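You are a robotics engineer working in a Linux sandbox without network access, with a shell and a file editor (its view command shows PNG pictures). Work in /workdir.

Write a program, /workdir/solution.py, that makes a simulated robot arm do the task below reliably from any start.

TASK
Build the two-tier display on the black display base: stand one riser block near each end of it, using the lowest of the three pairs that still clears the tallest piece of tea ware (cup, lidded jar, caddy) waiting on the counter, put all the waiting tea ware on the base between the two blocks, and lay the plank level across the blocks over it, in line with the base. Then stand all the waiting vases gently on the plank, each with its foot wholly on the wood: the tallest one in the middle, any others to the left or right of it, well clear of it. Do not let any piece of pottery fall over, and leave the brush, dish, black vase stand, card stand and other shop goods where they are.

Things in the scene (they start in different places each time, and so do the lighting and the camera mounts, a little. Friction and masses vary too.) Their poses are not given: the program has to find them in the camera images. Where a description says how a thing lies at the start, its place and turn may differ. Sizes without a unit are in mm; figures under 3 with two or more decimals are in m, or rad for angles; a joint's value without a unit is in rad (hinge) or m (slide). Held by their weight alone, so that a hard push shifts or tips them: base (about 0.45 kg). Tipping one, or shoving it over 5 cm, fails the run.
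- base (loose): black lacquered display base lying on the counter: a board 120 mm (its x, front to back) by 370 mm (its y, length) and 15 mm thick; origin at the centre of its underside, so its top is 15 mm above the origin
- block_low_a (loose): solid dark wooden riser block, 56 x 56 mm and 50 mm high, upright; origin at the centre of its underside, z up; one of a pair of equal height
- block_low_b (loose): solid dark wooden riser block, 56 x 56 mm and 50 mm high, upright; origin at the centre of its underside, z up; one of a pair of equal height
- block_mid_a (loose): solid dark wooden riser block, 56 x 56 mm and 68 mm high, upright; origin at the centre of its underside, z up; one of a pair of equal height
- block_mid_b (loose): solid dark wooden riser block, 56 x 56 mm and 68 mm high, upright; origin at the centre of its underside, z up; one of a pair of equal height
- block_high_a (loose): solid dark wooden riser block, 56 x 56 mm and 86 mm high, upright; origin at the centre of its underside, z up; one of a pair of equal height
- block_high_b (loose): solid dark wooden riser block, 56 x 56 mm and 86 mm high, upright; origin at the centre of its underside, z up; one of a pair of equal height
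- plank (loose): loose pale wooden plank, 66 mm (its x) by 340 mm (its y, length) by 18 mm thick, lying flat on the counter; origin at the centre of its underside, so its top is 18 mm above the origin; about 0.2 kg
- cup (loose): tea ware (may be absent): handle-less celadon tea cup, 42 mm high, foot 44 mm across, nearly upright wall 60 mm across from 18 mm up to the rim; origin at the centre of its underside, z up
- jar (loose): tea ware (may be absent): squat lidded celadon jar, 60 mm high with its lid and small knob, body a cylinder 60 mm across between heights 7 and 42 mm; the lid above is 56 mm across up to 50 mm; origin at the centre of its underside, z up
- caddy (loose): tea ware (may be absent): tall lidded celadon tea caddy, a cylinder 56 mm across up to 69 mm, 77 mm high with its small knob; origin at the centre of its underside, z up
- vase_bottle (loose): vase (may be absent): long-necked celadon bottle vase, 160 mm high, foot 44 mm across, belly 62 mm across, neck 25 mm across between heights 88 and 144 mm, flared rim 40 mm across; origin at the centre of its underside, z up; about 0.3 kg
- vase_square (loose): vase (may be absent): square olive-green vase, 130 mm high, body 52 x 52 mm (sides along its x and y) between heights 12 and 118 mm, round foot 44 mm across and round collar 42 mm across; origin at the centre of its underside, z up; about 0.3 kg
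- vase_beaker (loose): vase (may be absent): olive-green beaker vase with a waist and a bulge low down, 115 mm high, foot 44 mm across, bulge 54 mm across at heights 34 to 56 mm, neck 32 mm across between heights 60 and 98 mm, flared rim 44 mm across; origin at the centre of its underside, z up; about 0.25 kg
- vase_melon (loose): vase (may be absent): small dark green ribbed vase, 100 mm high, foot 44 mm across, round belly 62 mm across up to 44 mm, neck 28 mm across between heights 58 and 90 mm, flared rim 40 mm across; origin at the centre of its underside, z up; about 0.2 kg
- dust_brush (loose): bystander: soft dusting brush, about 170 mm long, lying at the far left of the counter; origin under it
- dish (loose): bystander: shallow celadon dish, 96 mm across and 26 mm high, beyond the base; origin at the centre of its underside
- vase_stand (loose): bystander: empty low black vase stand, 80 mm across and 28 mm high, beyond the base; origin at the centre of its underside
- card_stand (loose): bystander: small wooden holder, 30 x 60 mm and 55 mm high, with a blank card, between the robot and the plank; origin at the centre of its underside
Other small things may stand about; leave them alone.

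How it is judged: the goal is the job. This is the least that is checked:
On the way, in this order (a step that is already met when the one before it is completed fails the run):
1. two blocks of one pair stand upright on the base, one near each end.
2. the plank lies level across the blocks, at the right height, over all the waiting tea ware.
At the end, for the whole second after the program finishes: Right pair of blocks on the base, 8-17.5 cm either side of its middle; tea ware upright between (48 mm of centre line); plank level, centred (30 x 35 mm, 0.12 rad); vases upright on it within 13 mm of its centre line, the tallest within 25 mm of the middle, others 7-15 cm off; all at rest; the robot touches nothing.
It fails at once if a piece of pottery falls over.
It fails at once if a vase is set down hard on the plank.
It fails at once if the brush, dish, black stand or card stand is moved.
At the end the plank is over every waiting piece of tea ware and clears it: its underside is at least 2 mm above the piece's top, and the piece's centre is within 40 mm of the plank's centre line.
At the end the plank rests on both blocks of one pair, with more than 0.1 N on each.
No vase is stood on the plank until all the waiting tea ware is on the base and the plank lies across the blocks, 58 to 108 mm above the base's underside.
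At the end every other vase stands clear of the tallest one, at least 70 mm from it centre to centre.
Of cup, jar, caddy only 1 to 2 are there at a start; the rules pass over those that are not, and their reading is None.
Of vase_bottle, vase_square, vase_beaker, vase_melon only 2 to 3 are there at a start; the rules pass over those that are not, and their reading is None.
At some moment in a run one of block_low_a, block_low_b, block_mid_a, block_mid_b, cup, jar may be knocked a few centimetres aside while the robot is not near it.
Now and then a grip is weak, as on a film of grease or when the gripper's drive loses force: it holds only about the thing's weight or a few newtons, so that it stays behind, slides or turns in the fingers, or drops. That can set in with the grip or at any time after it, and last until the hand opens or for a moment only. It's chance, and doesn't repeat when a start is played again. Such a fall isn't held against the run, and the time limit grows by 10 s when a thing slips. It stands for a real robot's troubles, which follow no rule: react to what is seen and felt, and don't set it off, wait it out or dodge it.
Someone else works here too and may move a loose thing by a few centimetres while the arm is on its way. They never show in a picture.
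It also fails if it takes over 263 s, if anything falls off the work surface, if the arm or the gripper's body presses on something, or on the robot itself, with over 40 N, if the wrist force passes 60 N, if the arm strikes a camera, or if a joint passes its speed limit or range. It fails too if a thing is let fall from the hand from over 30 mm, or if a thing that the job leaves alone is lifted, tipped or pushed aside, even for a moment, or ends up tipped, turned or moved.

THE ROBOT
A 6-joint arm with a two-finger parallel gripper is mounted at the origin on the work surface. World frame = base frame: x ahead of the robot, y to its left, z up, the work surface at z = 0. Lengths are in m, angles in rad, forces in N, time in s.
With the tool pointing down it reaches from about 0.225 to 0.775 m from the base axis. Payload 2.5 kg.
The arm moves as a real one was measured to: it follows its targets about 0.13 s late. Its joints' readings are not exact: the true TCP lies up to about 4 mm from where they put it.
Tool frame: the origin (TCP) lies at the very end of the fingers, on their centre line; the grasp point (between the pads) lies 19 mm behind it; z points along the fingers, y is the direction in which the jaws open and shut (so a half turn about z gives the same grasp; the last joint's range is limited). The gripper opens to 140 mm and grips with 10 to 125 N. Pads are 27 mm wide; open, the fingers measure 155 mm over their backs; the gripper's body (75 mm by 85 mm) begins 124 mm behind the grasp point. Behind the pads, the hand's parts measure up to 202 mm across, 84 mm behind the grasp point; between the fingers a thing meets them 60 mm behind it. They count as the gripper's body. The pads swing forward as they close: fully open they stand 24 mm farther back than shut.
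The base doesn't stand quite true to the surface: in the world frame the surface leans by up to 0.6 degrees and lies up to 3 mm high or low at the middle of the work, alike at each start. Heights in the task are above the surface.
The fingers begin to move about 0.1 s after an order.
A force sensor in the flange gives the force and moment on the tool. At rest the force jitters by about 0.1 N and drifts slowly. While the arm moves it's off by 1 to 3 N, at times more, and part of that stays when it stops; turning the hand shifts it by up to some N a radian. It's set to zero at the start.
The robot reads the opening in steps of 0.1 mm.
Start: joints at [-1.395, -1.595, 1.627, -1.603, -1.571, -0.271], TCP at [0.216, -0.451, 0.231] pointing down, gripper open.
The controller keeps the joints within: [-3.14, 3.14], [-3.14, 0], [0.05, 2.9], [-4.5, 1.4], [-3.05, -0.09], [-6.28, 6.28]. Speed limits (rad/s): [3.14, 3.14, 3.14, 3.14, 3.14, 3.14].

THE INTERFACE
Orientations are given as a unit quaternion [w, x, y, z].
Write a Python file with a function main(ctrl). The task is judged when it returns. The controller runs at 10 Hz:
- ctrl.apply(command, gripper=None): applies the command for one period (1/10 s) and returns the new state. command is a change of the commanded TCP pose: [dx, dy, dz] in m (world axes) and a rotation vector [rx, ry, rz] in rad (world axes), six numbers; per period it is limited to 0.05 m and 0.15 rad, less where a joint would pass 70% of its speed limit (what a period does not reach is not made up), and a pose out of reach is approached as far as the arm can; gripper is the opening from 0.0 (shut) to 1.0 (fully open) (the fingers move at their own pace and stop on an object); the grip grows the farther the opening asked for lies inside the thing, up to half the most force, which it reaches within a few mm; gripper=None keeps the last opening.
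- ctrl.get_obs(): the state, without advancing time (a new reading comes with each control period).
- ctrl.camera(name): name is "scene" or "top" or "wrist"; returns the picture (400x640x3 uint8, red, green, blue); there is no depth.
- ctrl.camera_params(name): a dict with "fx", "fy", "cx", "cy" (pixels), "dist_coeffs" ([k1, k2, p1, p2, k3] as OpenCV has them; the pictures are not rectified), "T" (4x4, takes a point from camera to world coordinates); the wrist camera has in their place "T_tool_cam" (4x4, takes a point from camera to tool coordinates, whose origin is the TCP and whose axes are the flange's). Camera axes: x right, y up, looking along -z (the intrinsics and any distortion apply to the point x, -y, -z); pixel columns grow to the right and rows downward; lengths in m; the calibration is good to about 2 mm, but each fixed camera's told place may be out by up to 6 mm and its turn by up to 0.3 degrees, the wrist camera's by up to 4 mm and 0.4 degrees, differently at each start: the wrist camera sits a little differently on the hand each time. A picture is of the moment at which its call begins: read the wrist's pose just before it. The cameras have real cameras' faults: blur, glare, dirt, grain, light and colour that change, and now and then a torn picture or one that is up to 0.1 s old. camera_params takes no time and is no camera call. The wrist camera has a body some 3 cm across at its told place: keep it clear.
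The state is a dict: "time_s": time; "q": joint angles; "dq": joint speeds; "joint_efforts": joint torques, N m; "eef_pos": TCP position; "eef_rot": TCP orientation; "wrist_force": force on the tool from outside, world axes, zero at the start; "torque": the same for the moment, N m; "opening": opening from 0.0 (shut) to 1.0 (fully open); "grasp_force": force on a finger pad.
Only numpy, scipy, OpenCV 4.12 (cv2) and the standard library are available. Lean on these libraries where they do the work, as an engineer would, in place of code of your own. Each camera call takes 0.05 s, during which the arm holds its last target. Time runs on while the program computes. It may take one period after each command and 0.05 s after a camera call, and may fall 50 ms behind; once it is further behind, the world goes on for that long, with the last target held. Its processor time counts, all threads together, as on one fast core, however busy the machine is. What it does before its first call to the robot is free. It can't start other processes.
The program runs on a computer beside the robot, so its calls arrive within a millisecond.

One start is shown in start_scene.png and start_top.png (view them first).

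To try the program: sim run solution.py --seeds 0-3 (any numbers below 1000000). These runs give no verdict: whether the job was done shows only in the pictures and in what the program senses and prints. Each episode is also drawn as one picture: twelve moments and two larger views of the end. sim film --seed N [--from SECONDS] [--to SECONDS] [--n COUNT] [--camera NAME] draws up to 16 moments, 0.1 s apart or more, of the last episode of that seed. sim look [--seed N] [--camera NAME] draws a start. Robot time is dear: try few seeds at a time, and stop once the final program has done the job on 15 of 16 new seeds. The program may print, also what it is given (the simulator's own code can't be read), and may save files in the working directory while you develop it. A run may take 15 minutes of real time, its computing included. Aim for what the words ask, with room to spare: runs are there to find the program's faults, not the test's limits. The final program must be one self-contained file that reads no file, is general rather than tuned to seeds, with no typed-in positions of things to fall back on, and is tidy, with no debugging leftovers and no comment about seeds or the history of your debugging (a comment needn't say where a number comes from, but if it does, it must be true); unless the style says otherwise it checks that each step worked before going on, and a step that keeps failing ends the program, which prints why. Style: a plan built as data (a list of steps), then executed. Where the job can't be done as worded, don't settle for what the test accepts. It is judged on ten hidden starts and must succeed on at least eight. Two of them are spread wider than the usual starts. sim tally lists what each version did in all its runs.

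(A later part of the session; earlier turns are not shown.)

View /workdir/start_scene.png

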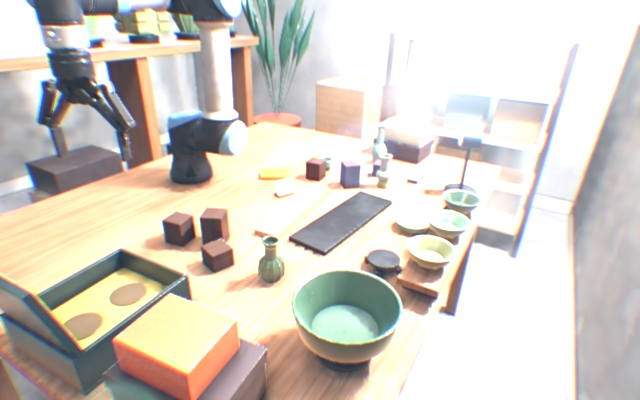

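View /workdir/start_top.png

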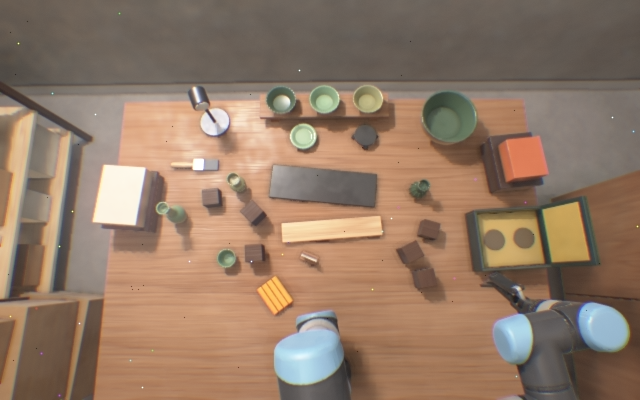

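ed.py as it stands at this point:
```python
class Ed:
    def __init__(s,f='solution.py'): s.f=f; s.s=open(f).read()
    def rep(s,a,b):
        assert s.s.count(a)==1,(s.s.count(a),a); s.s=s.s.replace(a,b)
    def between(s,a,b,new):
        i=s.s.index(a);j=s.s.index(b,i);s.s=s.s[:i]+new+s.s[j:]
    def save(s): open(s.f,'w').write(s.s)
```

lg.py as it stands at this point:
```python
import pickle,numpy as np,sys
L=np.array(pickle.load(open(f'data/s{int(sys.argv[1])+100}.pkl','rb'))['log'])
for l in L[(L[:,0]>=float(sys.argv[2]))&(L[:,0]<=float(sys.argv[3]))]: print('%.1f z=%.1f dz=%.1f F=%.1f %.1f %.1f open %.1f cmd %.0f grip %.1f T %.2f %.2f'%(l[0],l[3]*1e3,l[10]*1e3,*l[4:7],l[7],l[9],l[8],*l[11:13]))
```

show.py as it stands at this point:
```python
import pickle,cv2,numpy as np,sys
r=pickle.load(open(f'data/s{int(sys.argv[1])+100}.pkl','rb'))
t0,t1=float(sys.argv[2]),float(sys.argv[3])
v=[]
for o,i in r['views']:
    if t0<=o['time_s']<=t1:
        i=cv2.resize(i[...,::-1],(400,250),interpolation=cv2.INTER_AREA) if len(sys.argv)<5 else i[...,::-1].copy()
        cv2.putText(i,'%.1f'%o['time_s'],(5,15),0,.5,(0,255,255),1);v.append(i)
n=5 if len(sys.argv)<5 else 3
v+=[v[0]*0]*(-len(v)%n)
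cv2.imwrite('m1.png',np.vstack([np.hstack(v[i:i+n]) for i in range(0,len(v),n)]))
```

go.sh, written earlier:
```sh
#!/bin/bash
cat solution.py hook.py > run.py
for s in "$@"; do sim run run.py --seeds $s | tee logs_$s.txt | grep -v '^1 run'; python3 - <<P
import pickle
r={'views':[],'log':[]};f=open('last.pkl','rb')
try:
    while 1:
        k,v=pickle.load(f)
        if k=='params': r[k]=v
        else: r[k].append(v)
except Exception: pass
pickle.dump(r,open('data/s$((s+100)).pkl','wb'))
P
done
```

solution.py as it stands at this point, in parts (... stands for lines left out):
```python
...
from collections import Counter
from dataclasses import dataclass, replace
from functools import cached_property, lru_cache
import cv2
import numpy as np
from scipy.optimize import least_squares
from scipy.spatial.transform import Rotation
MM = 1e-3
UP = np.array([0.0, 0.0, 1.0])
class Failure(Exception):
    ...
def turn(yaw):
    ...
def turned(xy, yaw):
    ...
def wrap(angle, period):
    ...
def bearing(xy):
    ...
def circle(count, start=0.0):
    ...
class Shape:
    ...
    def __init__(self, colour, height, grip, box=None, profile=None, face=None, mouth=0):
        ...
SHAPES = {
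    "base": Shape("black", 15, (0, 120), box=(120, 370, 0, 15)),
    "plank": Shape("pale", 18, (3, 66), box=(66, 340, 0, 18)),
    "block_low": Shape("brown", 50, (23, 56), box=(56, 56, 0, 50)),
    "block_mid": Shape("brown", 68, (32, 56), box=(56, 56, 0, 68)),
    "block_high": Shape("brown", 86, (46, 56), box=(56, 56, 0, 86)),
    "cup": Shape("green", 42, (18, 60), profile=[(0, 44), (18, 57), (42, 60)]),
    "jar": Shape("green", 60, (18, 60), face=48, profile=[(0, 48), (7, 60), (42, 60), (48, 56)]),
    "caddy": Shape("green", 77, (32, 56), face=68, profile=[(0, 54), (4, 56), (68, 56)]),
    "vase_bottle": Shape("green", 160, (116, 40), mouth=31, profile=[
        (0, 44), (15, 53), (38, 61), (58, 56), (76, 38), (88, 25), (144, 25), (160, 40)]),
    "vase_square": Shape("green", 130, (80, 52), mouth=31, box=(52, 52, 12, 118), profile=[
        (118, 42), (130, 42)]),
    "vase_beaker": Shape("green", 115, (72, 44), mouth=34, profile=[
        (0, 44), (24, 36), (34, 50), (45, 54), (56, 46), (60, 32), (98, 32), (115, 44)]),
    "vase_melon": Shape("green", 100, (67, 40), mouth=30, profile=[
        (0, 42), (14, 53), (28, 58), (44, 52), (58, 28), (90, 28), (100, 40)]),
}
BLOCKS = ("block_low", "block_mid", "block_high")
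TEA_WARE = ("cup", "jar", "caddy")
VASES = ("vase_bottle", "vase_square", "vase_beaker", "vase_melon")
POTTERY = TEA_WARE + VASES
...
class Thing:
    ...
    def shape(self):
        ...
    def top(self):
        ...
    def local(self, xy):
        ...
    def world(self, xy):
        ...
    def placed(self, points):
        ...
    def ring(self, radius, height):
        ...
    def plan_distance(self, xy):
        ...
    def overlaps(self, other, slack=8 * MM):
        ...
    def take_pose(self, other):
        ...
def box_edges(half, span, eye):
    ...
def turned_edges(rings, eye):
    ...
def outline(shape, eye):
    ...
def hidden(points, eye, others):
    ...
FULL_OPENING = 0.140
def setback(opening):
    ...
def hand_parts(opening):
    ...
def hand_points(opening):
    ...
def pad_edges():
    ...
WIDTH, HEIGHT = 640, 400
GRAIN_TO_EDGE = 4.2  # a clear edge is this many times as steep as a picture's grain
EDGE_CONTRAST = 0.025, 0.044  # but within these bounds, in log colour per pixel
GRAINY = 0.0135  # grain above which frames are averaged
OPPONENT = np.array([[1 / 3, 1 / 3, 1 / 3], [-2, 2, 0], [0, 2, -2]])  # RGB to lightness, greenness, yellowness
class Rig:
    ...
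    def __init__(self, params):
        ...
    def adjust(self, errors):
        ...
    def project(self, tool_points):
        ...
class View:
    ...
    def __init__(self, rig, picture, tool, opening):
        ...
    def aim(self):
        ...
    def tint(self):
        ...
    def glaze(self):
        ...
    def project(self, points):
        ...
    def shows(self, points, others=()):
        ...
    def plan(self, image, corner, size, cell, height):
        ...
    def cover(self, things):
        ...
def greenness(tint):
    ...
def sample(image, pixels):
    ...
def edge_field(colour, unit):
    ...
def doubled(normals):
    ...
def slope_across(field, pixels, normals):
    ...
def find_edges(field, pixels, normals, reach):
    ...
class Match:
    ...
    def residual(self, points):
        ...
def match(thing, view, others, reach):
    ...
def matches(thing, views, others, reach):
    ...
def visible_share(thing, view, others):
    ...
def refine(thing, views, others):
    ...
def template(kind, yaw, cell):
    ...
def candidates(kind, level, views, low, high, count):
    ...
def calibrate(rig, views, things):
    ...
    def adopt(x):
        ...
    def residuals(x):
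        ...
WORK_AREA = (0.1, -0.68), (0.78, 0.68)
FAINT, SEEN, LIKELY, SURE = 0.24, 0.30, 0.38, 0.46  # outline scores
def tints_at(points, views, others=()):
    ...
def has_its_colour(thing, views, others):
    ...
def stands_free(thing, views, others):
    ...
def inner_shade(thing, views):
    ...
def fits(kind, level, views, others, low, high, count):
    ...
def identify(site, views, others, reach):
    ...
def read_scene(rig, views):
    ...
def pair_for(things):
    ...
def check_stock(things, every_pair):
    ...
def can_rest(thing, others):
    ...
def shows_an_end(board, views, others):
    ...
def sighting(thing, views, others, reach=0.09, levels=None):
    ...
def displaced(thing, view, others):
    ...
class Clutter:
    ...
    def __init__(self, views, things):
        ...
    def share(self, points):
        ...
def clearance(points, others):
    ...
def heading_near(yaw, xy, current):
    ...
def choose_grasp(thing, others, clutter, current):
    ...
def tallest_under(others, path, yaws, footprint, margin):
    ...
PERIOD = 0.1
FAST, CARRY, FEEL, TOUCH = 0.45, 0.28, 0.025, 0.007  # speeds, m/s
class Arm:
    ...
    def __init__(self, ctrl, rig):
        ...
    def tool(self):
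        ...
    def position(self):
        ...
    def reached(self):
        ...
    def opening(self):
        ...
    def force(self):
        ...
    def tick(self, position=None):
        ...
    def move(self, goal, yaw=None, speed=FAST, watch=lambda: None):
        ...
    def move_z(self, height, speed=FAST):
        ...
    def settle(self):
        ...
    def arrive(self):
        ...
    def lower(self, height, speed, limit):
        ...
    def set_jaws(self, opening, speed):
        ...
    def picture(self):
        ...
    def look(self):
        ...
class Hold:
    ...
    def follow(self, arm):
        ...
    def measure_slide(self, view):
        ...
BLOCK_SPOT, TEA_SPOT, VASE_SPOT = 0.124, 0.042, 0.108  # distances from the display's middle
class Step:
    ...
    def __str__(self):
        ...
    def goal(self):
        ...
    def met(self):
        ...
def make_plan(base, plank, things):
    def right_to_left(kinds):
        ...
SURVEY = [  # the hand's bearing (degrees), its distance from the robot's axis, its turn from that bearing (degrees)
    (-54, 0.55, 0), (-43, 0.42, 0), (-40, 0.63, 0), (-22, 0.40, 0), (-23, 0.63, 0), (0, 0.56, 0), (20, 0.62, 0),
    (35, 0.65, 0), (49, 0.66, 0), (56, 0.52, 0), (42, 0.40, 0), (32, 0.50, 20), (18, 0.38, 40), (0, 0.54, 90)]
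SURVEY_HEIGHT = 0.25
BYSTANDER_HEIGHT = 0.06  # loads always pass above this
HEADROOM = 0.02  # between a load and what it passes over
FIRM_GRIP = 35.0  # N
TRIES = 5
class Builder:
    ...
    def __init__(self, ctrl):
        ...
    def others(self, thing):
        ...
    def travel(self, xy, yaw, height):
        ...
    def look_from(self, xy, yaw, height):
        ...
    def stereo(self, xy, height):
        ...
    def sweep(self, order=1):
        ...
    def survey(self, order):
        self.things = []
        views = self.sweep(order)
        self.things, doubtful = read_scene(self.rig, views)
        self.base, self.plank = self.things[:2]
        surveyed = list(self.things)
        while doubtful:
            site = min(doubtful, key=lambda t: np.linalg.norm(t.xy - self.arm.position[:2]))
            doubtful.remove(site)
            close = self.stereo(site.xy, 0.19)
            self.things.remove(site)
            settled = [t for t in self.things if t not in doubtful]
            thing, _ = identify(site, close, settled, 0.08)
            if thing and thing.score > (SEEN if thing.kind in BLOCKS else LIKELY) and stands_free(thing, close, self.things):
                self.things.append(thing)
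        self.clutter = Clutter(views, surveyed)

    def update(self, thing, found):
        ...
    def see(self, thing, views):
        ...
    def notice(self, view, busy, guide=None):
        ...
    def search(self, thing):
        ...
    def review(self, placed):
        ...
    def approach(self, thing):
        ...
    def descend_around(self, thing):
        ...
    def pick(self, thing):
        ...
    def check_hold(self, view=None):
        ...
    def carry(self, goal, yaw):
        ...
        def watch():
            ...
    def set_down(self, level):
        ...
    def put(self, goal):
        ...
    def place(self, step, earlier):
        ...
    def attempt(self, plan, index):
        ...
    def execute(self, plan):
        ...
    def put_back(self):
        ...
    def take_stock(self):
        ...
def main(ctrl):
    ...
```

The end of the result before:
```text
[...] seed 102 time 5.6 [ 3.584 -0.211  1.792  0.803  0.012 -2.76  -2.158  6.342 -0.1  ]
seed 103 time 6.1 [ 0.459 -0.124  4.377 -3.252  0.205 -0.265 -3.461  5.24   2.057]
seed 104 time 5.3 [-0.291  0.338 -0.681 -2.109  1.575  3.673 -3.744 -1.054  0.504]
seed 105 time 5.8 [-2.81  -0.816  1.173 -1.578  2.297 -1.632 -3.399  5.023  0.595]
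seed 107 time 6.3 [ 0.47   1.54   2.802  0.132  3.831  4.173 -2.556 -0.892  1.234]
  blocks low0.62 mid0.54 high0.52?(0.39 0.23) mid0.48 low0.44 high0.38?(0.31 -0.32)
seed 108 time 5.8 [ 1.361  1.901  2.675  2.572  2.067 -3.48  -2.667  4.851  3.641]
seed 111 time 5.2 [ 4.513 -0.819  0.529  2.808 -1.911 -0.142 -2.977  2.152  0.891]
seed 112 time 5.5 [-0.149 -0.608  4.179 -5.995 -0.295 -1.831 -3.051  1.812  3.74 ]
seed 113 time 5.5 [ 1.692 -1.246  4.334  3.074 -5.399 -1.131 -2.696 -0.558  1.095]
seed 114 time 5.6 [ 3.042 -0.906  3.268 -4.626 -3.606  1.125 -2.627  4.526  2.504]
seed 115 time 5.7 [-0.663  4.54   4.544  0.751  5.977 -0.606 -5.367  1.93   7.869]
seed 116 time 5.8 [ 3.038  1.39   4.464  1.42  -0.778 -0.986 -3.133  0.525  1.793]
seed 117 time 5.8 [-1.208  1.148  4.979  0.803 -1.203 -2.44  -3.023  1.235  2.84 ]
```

```bash
cd /workdir; python3 - <<'E'
from ed import Ed
e=Ed()
e.rep("(SEEN if thing.kind in BLOCKS else LIKELY)","(SEEN if thing.kind in BLOCKS else (SEEN + LIKELY) / 2)")
e.save()
E
awk 'length>120{print FILENAME": "FNR}' solution.py; sed -n '/^# -* the plan/,$p' solution.py; ./go.sh 6 9
```

```text
solution.py: 701
solution.py: 1043
# ---------------------------------------------------------------- the plan

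BLOCK_SPOT, TEA_SPOT, VASE_SPOT = 0.124, 0.042, 0.108  # distances from the display's middle


@dataclass(eq=False)
class Step:
    """Put a thing on the centre line of a guide, this far along it, with its underside at this level."""
    thing: Thing
    guide: Thing
    along: float
    level: float

    def __str__(self):
        return f"{self.thing.kind} to {self.along / MM:+.0f} mm along the {self.guide.kind}"

    @property
    def goal(self):
        return Thing(self.thing.kind, self.guide.world([0, self.along]), self.guide.yaw, self.level)

    @property
    def met(self):
        thing = self.thing
        leeway = (0.008 if thing.kind in VASES else 0.012), 0.016
        in_place = np.all(np.abs(self.guide.local(thing.xy) - [0, self.along]) < leeway)
        in_line = not thing.shape.long or abs(wrap(thing.yaw - self.guide.yaw, np.pi)) < 0.05
        return not thing.missing and abs(thing.level - self.level) < MM and in_place and in_line


def make_plan(base, plank, things):
    def right_to_left(kinds):
        return sorted((t for t in things if t.kind in kinds), key=lambda t: base.local(t.xy)[1])

    tea, vases = right_to_left(TEA_WARE), right_to_left(VASES)
    pair = pair_for(tea)
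    tallest = max(vases, key=lambda t: t.shape.height)
    vases.remove(tallest)
    tea_sides = (-1, 1) if len(tea) == 2 else (0,)
    vase_sides = (-1, 1) if len(vases) == 2 else (np.sign(base.local(vases[0].xy)[1]),)
    bridge = base.top + SHAPES[pair].height
    shelf = bridge + plank.shape.height
    return [
        *(Step(block, base, side * BLOCK_SPOT, base.top) for block, side in zip(right_to_left([pair]), (-1, 1))),
        *(Step(piece, base, side * TEA_SPOT, base.top) for piece, side in zip(tea, tea_sides)),
        Step(plank, base, 0.0, bridge),
        Step(tallest, plank, 0.0, shelf),
        *(Step(vase, plank, side * VASE_SPOT, shelf) for vase, side in zip(vases, vase_sides))]


# ---------------------------------------------------------------- carrying it out

SURVEY = [  # the hand's bearing (degrees), its distance from the robot's axis, its turn from that bearing (degrees)
    (-54, 0.55, 0), (-43, 0.42, 0), (-40, 0.63, 0), (-22, 0.40, 0), (-23, 0.63, 0), (0, 0.56, 0), (20, 0.62, 0),
    (35, 0.65, 0), (49, 0.66, 0), (56, 0.52, 0), (42, 0.40, 0), (32, 0.50, 20), (18, 0.38, 40), (0, 0.54, 90)]
SURVEY_HEIGHT = 0.25
BYSTANDER_HEIGHT = 0.06  # loads always pass above this
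HEADROOM = 0.02  # between a load and what it passes over
FIRM_GRIP = 35.0  # N
TRIES = 5


class Builder:
    """Surveys the counter, moves things, and keeps track of where they are."""

    def __init__(self, ctrl):
        self.rig = Rig(ctrl.camera_params("wrist"))
        self.arm = Arm(ctrl, self.rig)
        self.things = []
        self.homes = {}  # where each thing last stood on the counter
        self.regripped = set()  # things put back once for sliding in the fingers
        self.base = self.plank = self.clutter = self.hold = None

    def others(self, thing):
        return [o for o in self.things if o is not thing]

    # -- moving about

    def travel(self, xy, yaw, height):
        """Takes the empty hand, opening it, over everything in its way to a place above xy."""
        arm = self.arm
        over = max(tallest_under(self.things, [arm.position[:2], xy], (0, 0), [(0, 0)], 0.115) + HEADROOM, 0.13)
        if arm.position[2] < over - MM:
            arm.move_z(over)
        arm.jaws = FULL_OPENING
        arm.move([*xy, max(over, height)], yaw)
        arm.arrive()

    def look_from(self, xy, yaw, height):
        self.travel(xy, yaw, height)
        return self.arm.picture()

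    def stereo(self, xy, height):
        """Two views of a place, from either side of it."""
        yaw = bearing(xy)
        distance = np.clip(np.linalg.norm(xy) - 0.02, 0.28, 0.62)
        spots = sorted((turned([distance, side], yaw) for side in (-0.08, 0.08)),
                       key=lambda spot: np.linalg.norm(spot - self.arm.position[:2]))
        return [self.look_from(spot, yaw, height) for spot in spots]

    def sweep(self, order=1):
        return [self.look_from(turned([distance, 0], np.radians(angle)), np.radians(angle + twist), SURVEY_HEIGHT)
                for angle, distance, twist in SURVEY[::order]]

    # -- finding things

    def survey(self, order):
        self.things = []
        views = self.sweep(order)
        self.things, doubtful = read_scene(self.rig, views)
        self.base, self.plank = self.things[:2]
        surveyed = list(self.things)
        while doubtful:
            site = min(doubtful, key=lambda t: np.linalg.norm(t.xy - self.arm.position[:2]))
            doubtful.remove(site)
            close = self.stereo(site.xy, 0.19)
            self.things.remove(site)
            settled = [t for t in self.things if t not in doubtful]
            thing, _ = identify(site, close, settled, 0.08)
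            if thing and thing.score > (SEEN if thing.kind in BLOCKS else (SEEN + LIKELY) / 2) and stands_free(thing, close, self.things):
                self.things.append(thing)
        self.clutter = Clutter(views, surveyed)

    def update(self, thing, found):
        """Takes over a new pose; what stands on a board goes along with it. Returns the distance moved."""
        before = replace(thing)
        thing.take_pose(found)
        for rider in self.others(thing):
            held = self.hold is not None and rider is self.hold.thing
            if thing.shape.long and not held and rider.level > before.top - MM and before.plan_distance(rider.xy) < 0:
                rider.xy, rider.yaw = thing.world(before.local(rider.xy)), rider.yaw + thing.yaw - before.yaw
        return np.linalg.norm(thing.xy - before.xy)

    def see(self, thing, views):
        """Updates a thing from the views. Returns how far it has moved, or None if they do not show it."""
        found = sighting(thing, views, self.others(thing))
        return self.update(thing, found) if found else None

    def notice(self, view, busy, guide=None):
        """Updates the small things in plain view, and the guide, if the view shows them displaced."""
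        moved = False
        for thing in self.others(busy):
            if thing is guide or not thing.shape.long and visible_share(thing, view, self.things) > 0.75:
                if found := displaced(thing, view, self.others(thing)):
                    self.update(thing, found)
                    moved = True
        return moved

    def search(self, thing):
        """Looks for a missing thing on every surface it can have come to rest on, first nearby, then everywhere."""
        supports = [o for o in self.others(thing) if o.shape.long or thing.shape.long and o.level > MM]
        levels = {0.0} | {o.top for o in supports if o.kind not in POTTERY and o.top < thing.level + 0.01}
        for reach, look in ((0.14, lambda: self.stereo(thing.xy, max(levels) + 0.22)), (0.4, self.sweep)):
            views = look()
            found = sighting(thing, views, self.others(thing), reach, levels)
            if thing.kind in BLOCKS:
                lying = sighting(replace(thing, kind=f"{thing.kind}_lying"), views, self.others(thing), reach, levels)
                if lying and lying.score > max(LIKELY, found.score + 0.08 if found else 0):
                    raise Failure(f"{thing.kind} lies on its side")
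            if found:
                return self.update(thing, found)
        raise Failure(f"{thing.kind} is not to be found standing anywhere")

    def review(self, placed):
        """Looks over the display. What should show there and does not is marked missing."""
        base = self.base
        yaw = heading_near(base.yaw + np.pi / 2, base.xy, self.arm.yaw)
        view = self.look_from(base.xy + turned([0.04, 0], yaw), yaw, 0.27)
        self.see(base, [view])
        display = sorted((t for t in self.things if t.level > MM), key=lambda t: t.level)
        covered = [t for t in display if t.level < self.plank.level]
        for thing in display:
            expected = thing is placed or thing is self.plank or thing.kind not in VASES and thing not in covered
            if expected or thing not in covered and visible_share(thing, view, self.things) > 0.75:
                thing.missing = self.see(thing, [view]) is None and expected
        for thing in covered if placed is self.plank else ():
            if found := displaced(thing, view, self.others(thing)):
                views = self.stereo(found.xy, 0.22)
                if refine(found, views, self.others(thing)).score > SURE:
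                    self.update(thing, found)

    # -- handling

    def approach(self, thing):
        """Brings the open fingers to just above the thing, sighting it twice on the way."""
        arm, shape = self.arm, thing.shape
        for _ in range(4):
            yaw, _ = choose_grasp(thing, self.others(thing), self.clutter, arm.yaw)
            view = self.look_from(thing.xy, yaw, 0.24 if shape.long else thing.top + 0.07)
            moved = self.see(thing, [view])
            if moved is None:
                break
            self.notice(view, thing)
            if moved > 0.010:
                continue
            yaw, arm.jaws = choose_grasp(thing, self.others(thing), self.clutter, arm.yaw)
            arm.move([*thing.xy, arm.position[2]], yaw)
            arm.settle()
            arm.move_z(thing.top + (0.05 if shape.long else 0.014), CARRY)
            view = arm.look()
            moved = self.see(thing, [view])
            if moved is not None and moved < 0.006 and not self.notice(view, thing):
                yaw += wrap(thing.yaw - yaw, np.pi / 2) * bool(shape.symmetry)
                arm.move([*thing.xy, thing.top + 0.010], yaw, CARRY)
                arm.settle()
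                return
        thing.missing = True
        raise Failure(f"{thing.kind} is not where it was")

    def descend_around(self, thing):
        """Lowers the open fingers to gripping height. For a plank on the counter that is found by touch."""
        arm, shape = self.arm, thing.shape
        tips = setback(arm.opening)
        height = thing.level + shape.grip_height - setback(shape.grip_width)
        if shape.long and thing.level < MM:
            blocked = arm.lower(0.013 - tips, FEEL, 5.0)
            if not blocked:
                arm.lower(-0.006 - tips, TOUCH, 3.0)
                arm.move_z(height + arm.reached[2] + tips, 0.05)
            elif self.base.plan_distance(thing.xy) < shape.radius + 0.025:
                # A finger stands on the base, too near the plank: it pushes the plank away for the next try.
                away = turned([np.sign(self.base.local(thing.xy)[0]) * 0.04, 0], self.base.yaw)
                arm.move(arm.position + [*away, 0.5 * MM], speed=0.04)
        else:
            blocked = arm.lower(height + 0.005 * shape.long, FEEL, 5.0)
        if blocked:
            arm.move_z(thing.top + 0.03, 0.1)
            raise Failure(f"the fingers met something beside {thing.kind}")

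    def pick(self, thing):
        arm, width = self.arm, thing.shape.grip_width
        self.approach(thing)
        self.descend_around(thing)
        ajar = arm.jaws
        arm.set_jaws(width - 0.02, 0.07)
        if arm.state["grasp_force"] < FIRM_GRIP and arm.opening > width - 0.01:
            arm.set_jaws(ajar, 0.07)
            arm.set_jaws(width - 0.02, 0.07)
        if not width - 0.010 < arm.opening < width + 0.006:
            arm.set_jaws(ajar, 0.07)
            arm.move_z(thing.top + 0.03, 0.1)
            raise Failure(f"the fingers did not close properly on {thing.kind}")
        offset = turned(thing.xy - arm.reached[:2], -arm.yaw) * [1, 0]
        twist = thing.yaw - arm.yaw - wrap(thing.yaw - arm.yaw, np.pi / 2)
        hold = self.hold = Hold(thing, replace(thing), offset, twist, arm.reached[2] - thing.level)
        if thing.level < MM:
            self.homes[thing] = hold.origin
        hold.marks = match(hold.origin, arm.picture(), (), 5)
        arm.move_z(arm.position[2] + 0.014, 0.06)
        self.check_hold(arm.look())
        if hold.slide > 0.005 and thing not in self.regripped:
            self.regripped.add(thing)
            raise Failure(f"{thing.kind} slides in the fingers")

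    def check_hold(self, view=None):
        arm, hold = self.arm, self.hold
        if arm.opening < arm.jaws + 0.003:
            self.hold, hold.thing.missing = None, True
            hold.thing.level = max(hold.thing.level, hold.origin.level)
            raise Failure(f"{hold.thing.kind} slipped out of the hand")
        if view is not None:
            hold.measure_slide(view)
        hold.follow(arm)

    def carry(self, goal, yaw):
        """Takes the held thing, as low as is safe, to hang above its goal. Returns the view from there."""
        arm, hold = self.arm, self.hold
        half = (0.17, 0.045) if hold.thing.shape.long else (0.034, 0.042)
        footprint = np.mgrid[-1:1:11j, -1:1:3j].reshape(2, -1).T * half
        start, end = arm.position[:2], goal.xy - turned(hold.offset, yaw)
        routes = [[start, end], [start, end - turned([0.13, 0], self.base.yaw), end]]
        tops = [tallest_under(self.others(hold.thing), route, (arm.yaw, yaw), footprint, 0.022) for route in routes]
        detour = int(tops[1] < tops[0] - 0.05)
        height = max(tops[detour], goal.level, BYSTANDER_HEIGHT) + HEADROOM + hold.hang
        arm.move([*start, height], speed=CARRY, watch=self.check_hold)
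        self.check_hold(arm.look())
        arm.move([*start, height + hold.slide], speed=CARRY, watch=self.check_hold)
        route, free = routes[detour], arm.force

        def watch():
            self.check_hold()
            if np.linalg.norm(arm.force - free) > 15:
                arm.move(arm.reached + 0.01 * UP, speed=0.1)
                raise Failure(f"{hold.thing.kind} struck something")

        for spot, heading in zip(route[1:], np.linspace(arm.yaw, yaw, len(route))[1:]):
            arm.move([*spot, height + hold.slide], heading, CARRY, watch)
        arm.arrive()
        view = arm.picture()
        self.check_hold(view)
        return view

    def set_down(self, level):
        """Lowers the held thing until it is felt to stand, lets go, and lifts the hand clear."""
        arm, hold = self.arm, self.hold
        thing, contact = hold.thing, level + hold.hang
        arm.settle()
        self.check_hold()
        speed = FEEL / 2 if thing.kind in VASES else FEEL
        landed = (arm.lower(contact + hold.slide + 0.005, speed, 4.0) or arm.lower(contact - 0.005, TOUCH, 2.0)
                  or arm.state["grasp_force"] > FIRM_GRIP and arm.lower(contact - 0.02, TOUCH, 2.0))
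        self.check_hold()
        if not landed:
            print(f"  no contact felt under {thing.kind}")
        self.hold, thing.level = None, level
        arm.set_jaws(thing.shape.grip_width + 0.016, 0.05)
        arm.move_z(thing.top + HEADROOM, 0.15)

    def put(self, goal):
        """Puts the held thing down at a free place."""
        arm, hold = self.arm, self.hold
        if np.linalg.norm(hold.thing.xy - goal.xy) > 0.01:
            yaw = heading_near(goal.yaw - hold.twist, goal.xy, arm.yaw)
            self.carry(goal, yaw)
        self.set_down(goal.level)

    def place(self, step, earlier):
        """Puts the held thing in its place in the display, with the jaws across it and the camera at its outer side."""
        arm, hold = self.arm, self.hold
        yaw = heading_near(step.guide.yaw + np.pi / 2, step.goal.xy, np.sign(step.along) * np.pi / 2 or arm.yaw)
        view = self.carry(step.goal, yaw)
        self.notice(view, step.thing, step.guide)
        goal = step.goal
        if not all(s.met for s in earlier) or any(goal.overlaps(o, -3 * MM) for o in self.others(step.thing)):
            raise Failure("something in the display has moved")
        close_up = refine(replace(step.guide), [view], self.others(step.guide))
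        if close_up.score > SURE:  # seen from this very pose, the guide's centre line is free of the arm's errors
            goal.xy = close_up.world([0, close_up.local(goal.xy)[1]])
        yaw += wrap(goal.yaw + np.pi / 2 - yaw, np.pi)
        spot = goal.xy - turned(hold.offset, yaw)
        arm.move([*spot, arm.position[2]], yaw, 0.1, self.check_hold)
        arm.move([*spot, goal.level + hold.hang + hold.slide + 0.014], yaw, 0.12, self.check_hold)
        self.set_down(goal.level)

    # -- the executor

    def attempt(self, plan, index):
        """One try at a step: finds the thing, takes off what was built above it, moves it, and checks."""
        step = plan[index]
        thing = step.thing
        if thing.missing:
            self.search(thing)
        elif thing.level > MM:
            self.review(thing)
        if step.met:
            return
        for later in reversed(plan[index + 1:]):
            if later.level > step.level and later.thing.level > self.base.top + MM:
                self.pick(later.thing)
                self.put(self.homes[later.thing])
        self.pick(thing)
        self.place(step, plan[:index])
        self.review(thing)

    def execute(self, plan):
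        tries, why = Counter(), {}
        while (index := next((i for i, step in enumerate(plan) if not step.met), None)) is not None:
            step = plan[index]
            if tries[step] == TRIES:
                raise Failure(f"{step} keeps failing: {why.get(step, 'it does not end up in its place')}")
            tries[step] += 1
            print(f"{self.arm.state['time_s']:5.1f} s: {step}")
            try:
                self.attempt(plan, index)
            except Failure as failure:
                why[step] = failure
                print(f"  {failure}")
                self.put_back()

    def put_back(self):
        try:
            if self.hold:
                self.put(self.hold.origin)
        except Failure as failure:
            if self.hold:
                raise
            print(f"  {failure}")

    def take_stock(self):
        """Surveys until the things found add up. Only the first survey has to account for the spare blocks."""
        for attempt, order in enumerate((1, -1, 1)):
            try:
                self.survey(order)
                return check_stock(self.things, every_pair=attempt == 0)
            except Failure as failure:
                print(f"  {failure}")
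        raise Failure("the survey keeps failing")


def main(ctrl):
    cv2.setNumThreads(1)
    builder = Builder(ctrl)
    try:
        builder.take_stock()
        print("found:", ", ".join(thing.kind for thing in builder.things if thing.kind in POTTERY))
        builder.execute(make_plan(builder.base, builder.plank, builder.things))
    except Failure as failure:
        print(f"stopped: {failure}")
    else:
        print("the display is built")
seed 6: ran (173.27 s, 10.62 s of it while the program computed)
  peaks (forces smoothed over 0.04 s; joint_speed as a share of its limit): {'wrist_N': 12.63, 'joint_speed': 0.5}; upsets: ['block_low_a knocked at 19.1 s']
  printed:
    found: caddy, vase_beaker, vase_square, cup
     19.1 s: block_high to -124 mm along the base
           see 26.9 block_high ('0.30', array([-1.8, -2.1]), '-0.01', 0.0)
           see 28.5 block_high ('0.31', array([ 0. , -0.4]), '-0.02', 0.0)
           slide 0.016 False
      block_high slides in the fingers
      no contact felt under block_high
     39.8 s: block_high to -124 mm along the base
           see 40.7 block_high ('0.27', array([0.5, 0.2]), '-0.02', 0.0)
           see 42.3 block_high ('0.28', array([ 0. , -0.2]), '-0.01', 0.0)
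           touch 53.6 limit 2 at +9.7 tips 65.9
     56.3 s: block_high to +124 mm along the base
           see 58.6 block_high ('0.32', array([0.8, 1.8]), '0.03', 0.0)
           see 75.5 block_high ('0.54', array([0.4, 4.7]), '-0.05', 0.015)
     75.5 s: cup to -42 mm along the base
     95.0 s: caddy to +42 mm along the base
    116.2 s: plank to +0 mm along the base
           touch 124.0 limit 3 at +11.1 tips 5.1
    133.8 s: vase_square to +0 mm along the plank
           aim [-0.5  0. ]
           ended [-2.   0.4]
    153.5 s: vase_beaker to +108 mm along the plank
           aim [  0.5 108.1]
           ended [  0.2 106.9]
    the display is built
seed 6 drawn, picture: /workdir/pics/film_42_6.png
seed 9: ran (160.5 s, 10.35 s of it while the program computed)
  peaks (forces smoothed over 0.04 s; joint_speed as a share of its limit): {'wrist_N': 16.0, 'joint_speed': 0.49}; upsets: ['block_low_a was moved 22 mm at 28.6 s', 'cup knocked at 37.9 s']
  printed:
    found: caddy, cup, vase_beaker, vase_bottle
     18.1 s: block_high to -124 mm along the base
     43.9 s: block_high to +124 mm along the base
           noticed 46.2 cup 0.47 [-42.  28.]
     62.8 s: caddy to -42 mm along the base
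     82.6 s: cup to +42 mm along the base
    103.2 s: plank to +0 mm along the base
           touch 110.7 limit 3 at +11.2 tips 5.2
    120.2 s: vase_bottle to +0 mm along the plank
           aim [-0.1 -0. ]
           ended [-2.3  0.1]
    138.9 s: vase_beaker to -108 mm along the plank
           noticed 140.9 block_low 0.54 [-15. -10.]
           aim [   0.7 -108.1]
           see 158.7 vase_beaker ('0.58', array([-3.6,  2.8]), '-3.12', 0.119)
           ended [  -2.8 -105.4]
    the display is built
seed 9 drawn, picture: /workdir/pics/film_43_9.png
```

```bash
cd /workdir; python3 lg.py 6 31.5 39 | awk 'NR%2==0'; python3 lg.py 6 52.4 54; cat > t9.py <<'E'
import pickle,numpy as np
np.set_printoptions(precision=1,suppress=True,linewidth=170)
res=[];noise=[]
for k in (100,102,103,105,106,107,108,109,112,113,114,115,116,117):
    L=np.array(pickle.load(open(f'data/s{k}.pkl','rb'))['log'])
    for i in range(15,len(L)-5):
        if L[i,8]>10 and -.0008<L[i-1,10]<-.0006 and L[i,10]>0:
            b=np.median(L[i-13:i-1,6]);res.append((k,L[i,0],L[i,7],*(L[i-2:i+4,6]-b)))
        if L[i,8]>10 and all(-.0008<d<-.0006 for d in L[i:i+3,10]): noise.append(L[i,6]-np.median(L[i-12:i,6]))
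R=np.array(res);print(len(R),np.percentile(noise,[50,90,99,100]),len(noise));print(R[np.argsort(R[:,5])][:14]);print(R[:,5].max(), R[R[:,2]<52][:,4:6].max(0))
E
python3 t9.py; python3 show.py 6 32 34.5 big
```

View /workdir/m1.png

```text
31.7 z=39.4 dz=0.0 F=-5.4 -1.5 0.1 open 80.0 cmd 74 grip 0.0 T -0.05 0.16
31.9 z=39.4 dz=0.0 F=-5.6 -1.5 -0.0 open 67.5 cmd 61 grip 0.0 T -0.05 0.17
32.1 z=39.5 dz=0.0 F=-5.8 -0.7 2.0 open 55.7 cmd 49 grip 23.6 T 0.03 0.18
32.3 z=39.5 dz=0.0 F=-4.6 -1.6 2.0 open 55.4 cmd 36 grip 29.3 T -0.17 0.02
32.5 z=39.5 dz=0.0 F=-4.9 -1.4 2.2 open 55.5 cmd 62 grip 25.3 T -0.13 0.07
32.7 z=39.4 dz=0.0 F=-4.9 -1.4 0.7 open 67.7 cmd 74 grip 0.0 T -0.07 0.16
32.9 z=39.4 dz=0.0 F=-4.8 -1.0 0.8 open 80.0 cmd 80 grip 0.0 T -0.05 0.15
33.1 z=39.4 dz=0.0 F=-4.9 -1.3 0.7 open 80.0 cmd 74 grip 0.0 T -0.06 0.14
33.3 z=39.4 dz=0.0 F=-5.0 -1.1 0.6 open 67.5 cmd 61 grip 0.0 T -0.06 0.15
33.5 z=39.5 dz=0.0 F=-4.8 -1.4 1.6 open 55.6 cmd 49 grip 20.5 T -0.08 0.18
33.7 z=39.6 dz=0.0 F=-4.8 -1.4 0.1 open 55.5 cmd 36 grip 25.6 T -0.13 0.10
34.0 z=39.5 dz=0.9 F=-4.6 -1.6 0.3 open 55.9 cmd 36 grip 5.2 T -0.21 0.06
34.2 z=42.4 dz=3.5 F=-4.2 -2.1 -1.1 open 55.9 cmd 36 grip 4.8 T -0.15 0.07
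34.4 z=48.8 dz=2.6 F=-4.0 -0.9 -0.5 open 55.9 cmd 36 grip 4.1 T -0.02 0.11
34.6 z=52.8 dz=0.0 F=-4.9 -1.1 -0.9 open 55.9 cmd 36 grip 5.3 T 0.02 0.14
35.0 z=53.3 dz=0.0 F=-5.4 -1.4 -1.2 open 55.9 cmd 36 grip 5.3 T -0.10 0.08
35.2 z=53.4 dz=0.0 F=-5.4 -1.4 -1.3 open 55.9 cmd 36 grip 5.3 T -0.10 0.08
35.4 z=53.3 dz=-0.7 F=-5.8 -0.9 -0.2 open 55.9 cmd 36 grip 5.4 T 0.04 0.20
35.6 z=52.2 dz=-0.7 F=-4.8 -1.0 -0.4 open 55.9 cmd 36 grip 5.6 T 0.04 0.15
35.8 z=50.8 dz=-0.7 F=-4.7 -1.3 0.7 open 55.9 cmd 36 grip 5.8 T -0.01 0.16
36.0 z=49.4 dz=-0.7 F=-5.0 -0.8 0.6 open 55.9 cmd 36 grip 6.0 T 0.01 0.16
36.2 z=48.0 dz=-0.7 F=-5.0 -0.9 0.9 open 55.9 cmd 36 grip 5.3 T -0.01 0.14
36.4 z=46.6 dz=-0.7 F=-5.0 -1.7 0.5 open 55.9 cmd 36 grip 5.3 T -0.03 0.14
36.6 z=45.2 dz=-0.7 F=-4.8 -1.3 0.5 open 55.9 cmd 36 grip 5.3 T -0.04 0.13
36.8 z=43.8 dz=-0.7 F=-3.7 -1.2 1.0 open 55.9 cmd 36 grip 5.3 T -0.04 0.12
37.0 z=42.4 dz=-0.7 F=-4.8 -1.2 0.7 open 55.9 cmd 36 grip 5.3 T -0.05 0.13
37.2 z=41.1 dz=-0.7 F=-5.1 -1.4 1.1 open 55.9 cmd 36 grip 5.3 T -0.06 0.14
37.4 z=39.6 dz=-0.7 F=-4.2 -2.0 0.0 open 55.9 cmd 36 grip 5.3 T -0.07 0.11
37.6 z=38.2 dz=-0.7 F=-5.4 -1.5 1.0 open 55.9 cmd 36 grip 5.3 T -0.08 0.16
37.8 z=36.8 dz=-0.7 F=-5.0 -2.0 0.6 open 55.9 cmd 36 grip 5.3 T -0.11 0.13
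38.0 z=35.4 dz=-0.7 F=-4.6 -1.7 1.4 open 55.9 cmd 36 grip 5.3 T -0.11 0.12
38.2 z=34.6 dz=0.0 F=-3.9 -1.6 0.8 open 55.9 cmd 36 grip 5.3 T -0.13 0.09
38.4 z=34.5 dz=0.0 F=-4.4 -1.7 0.9 open 55.9 cmd 60 grip 5.3 T -0.12 0.12
38.6 z=34.4 dz=0.0 F=-4.3 -1.7 0.6 open 64.0 cmd 68 grip 0.0 T -0.06 0.13
38.8 z=34.4 dz=0.0 F=-4.3 -1.6 0.6 open 71.9 cmd 72 grip 0.0 T -0.06 0.12
39.0 z=34.7 dz=2.0 F=-4.8 -1.2 0.6 open 72.0 cmd 72 grip 0.0 T -0.08 0.15
52.4 z=73.6 dz=-1.9 F=0.9 -0.8 -2.2 open 54.4 cmd 36 grip 68.8 T -0.00 -0.02
52.5 z=70.6 dz=0.0 F=0.9 -0.9 -1.7 open 54.4 cmd 36 grip 68.8 T 0.02 -0.02
52.6 z=69.7 dz=0.0 F=0.7 -0.5 -1.4 open 54.4 cmd 36 grip 68.8 T 0.01 -0.02
52.7 z=69.6 dz=0.0 F=0.7 -0.3 -1.7 open 54.4 cmd 36 grip 68.8 T 0.01 -0.03
52.8 z=69.2 dz=-2.5 F=0.9 -0.5 -0.8 open 54.4 cmd 36 grip 68.8 T 0.01 -0.02
52.9 z=67.6 dz=-2.5 F=-0.1 0.0 -1.7 open 54.4 cmd 36 grip 68.8 T 0.00 -0.01
53.0 z=65.2 dz=-2.5 F=1.0 -0.2 -1.8 open 54.4 cmd 36 grip 68.8 T 0.00 -0.02
53.1 z=62.8 dz=-1.5 F=1.2 -0.5 -2.7 open 54.4 cmd 36 grip 68.8 T -0.01 -0.03
53.2 z=61.2 dz=0.0 F=1.7 -0.7 -1.8 open 54.4 cmd 36 grip 68.8 T 0.01 -0.03
53.3 z=60.7 dz=0.0 F=1.4 -1.0 -1.3 open 54.4 cmd 36 grip 68.8 T -0.00 -0.02
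53.4 z=60.6 dz=-0.7 F=0.8 -0.8 1.1 open 54.4 cmd 36 grip 69.1 T 0.07 0.09
53.5 z=60.5 dz=0.7 F=0.8 -0.6 3.0 open 54.4 cmd 36 grip 69.3 T 0.15 0.15
53.6 z=60.5 dz=0.0 F=1.3 -0.9 0.6 open 54.4 cmd 36 grip 69.2 T 0.05 -0.08
53.7 z=60.6 dz=0.0 F=1.3 -1.1 -0.2 open 54.4 cmd 59 grip 69.1 T 0.03 -0.07
53.8 z=60.8 dz=0.0 F=0.9 -0.9 1.4 open 58.8 cmd 63 grip 0.0 T 0.01 0.03
53.9 z=60.8 dz=0.0 F=1.1 -0.6 1.5 open 63.2 cmd 68 grip 0.0 T 0.00 0.01
107 [0.1 0.6 1.1 1.4] 592
[[107.   88.6  58.5   0.4   4.6   4.3   0.   -0.2   1.1]
 [103.  113.6  62.9   0.1   2.6   4.3   0.1  -0.3   1.6]
 [106.  151.2  50.6  -0.2   3.2   4.4   1.    0.6   2.5]
 [113.   57.7  54.6  -0.2   3.2   4.5   0.6   0.4   1.1]
 [100.  155.3  39.2  -0.1   2.3   4.6   1.6   1.4   3.3]
 [107.  182.3  33.4  -0.    3.4   4.7   0.8   0.3   1.3]
 [106.   53.5  54.4   0.4   2.8   4.7   2.3   1.5   3.1]
 [108.  126.8  50.7   0.1   3.5   4.8   1.8   1.3   2.9]
 [115.   41.6  54.7   0.2   2.2   4.9   0.7   0.5   1.6]
 [116.  182.2  49.9   0.    5.6   4.9  -1.3  -1.8  -1.6]
 [108.   92.4  62.9  -0.    4.2   5.1   0.6   0.4   2.1]
 [113.  208.1  64.1  -0.    4.2   5.1   0.8   0.5   2.7]
 [100.   40.4  54.6  -0.1   4.    5.1   0.5   0.2   2.2]
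 [105.   58.   54.8  -0.    3.8   5.2   0.8   0.5   1.4]]
10.070426253632181 [9.1 9.8]
```

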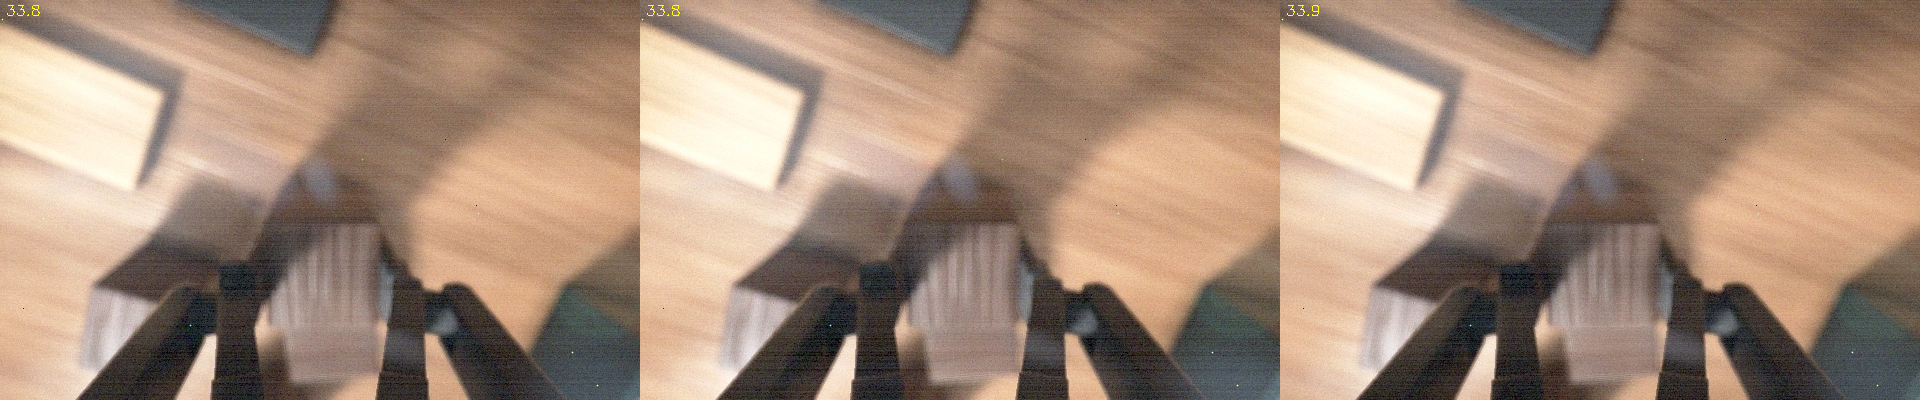

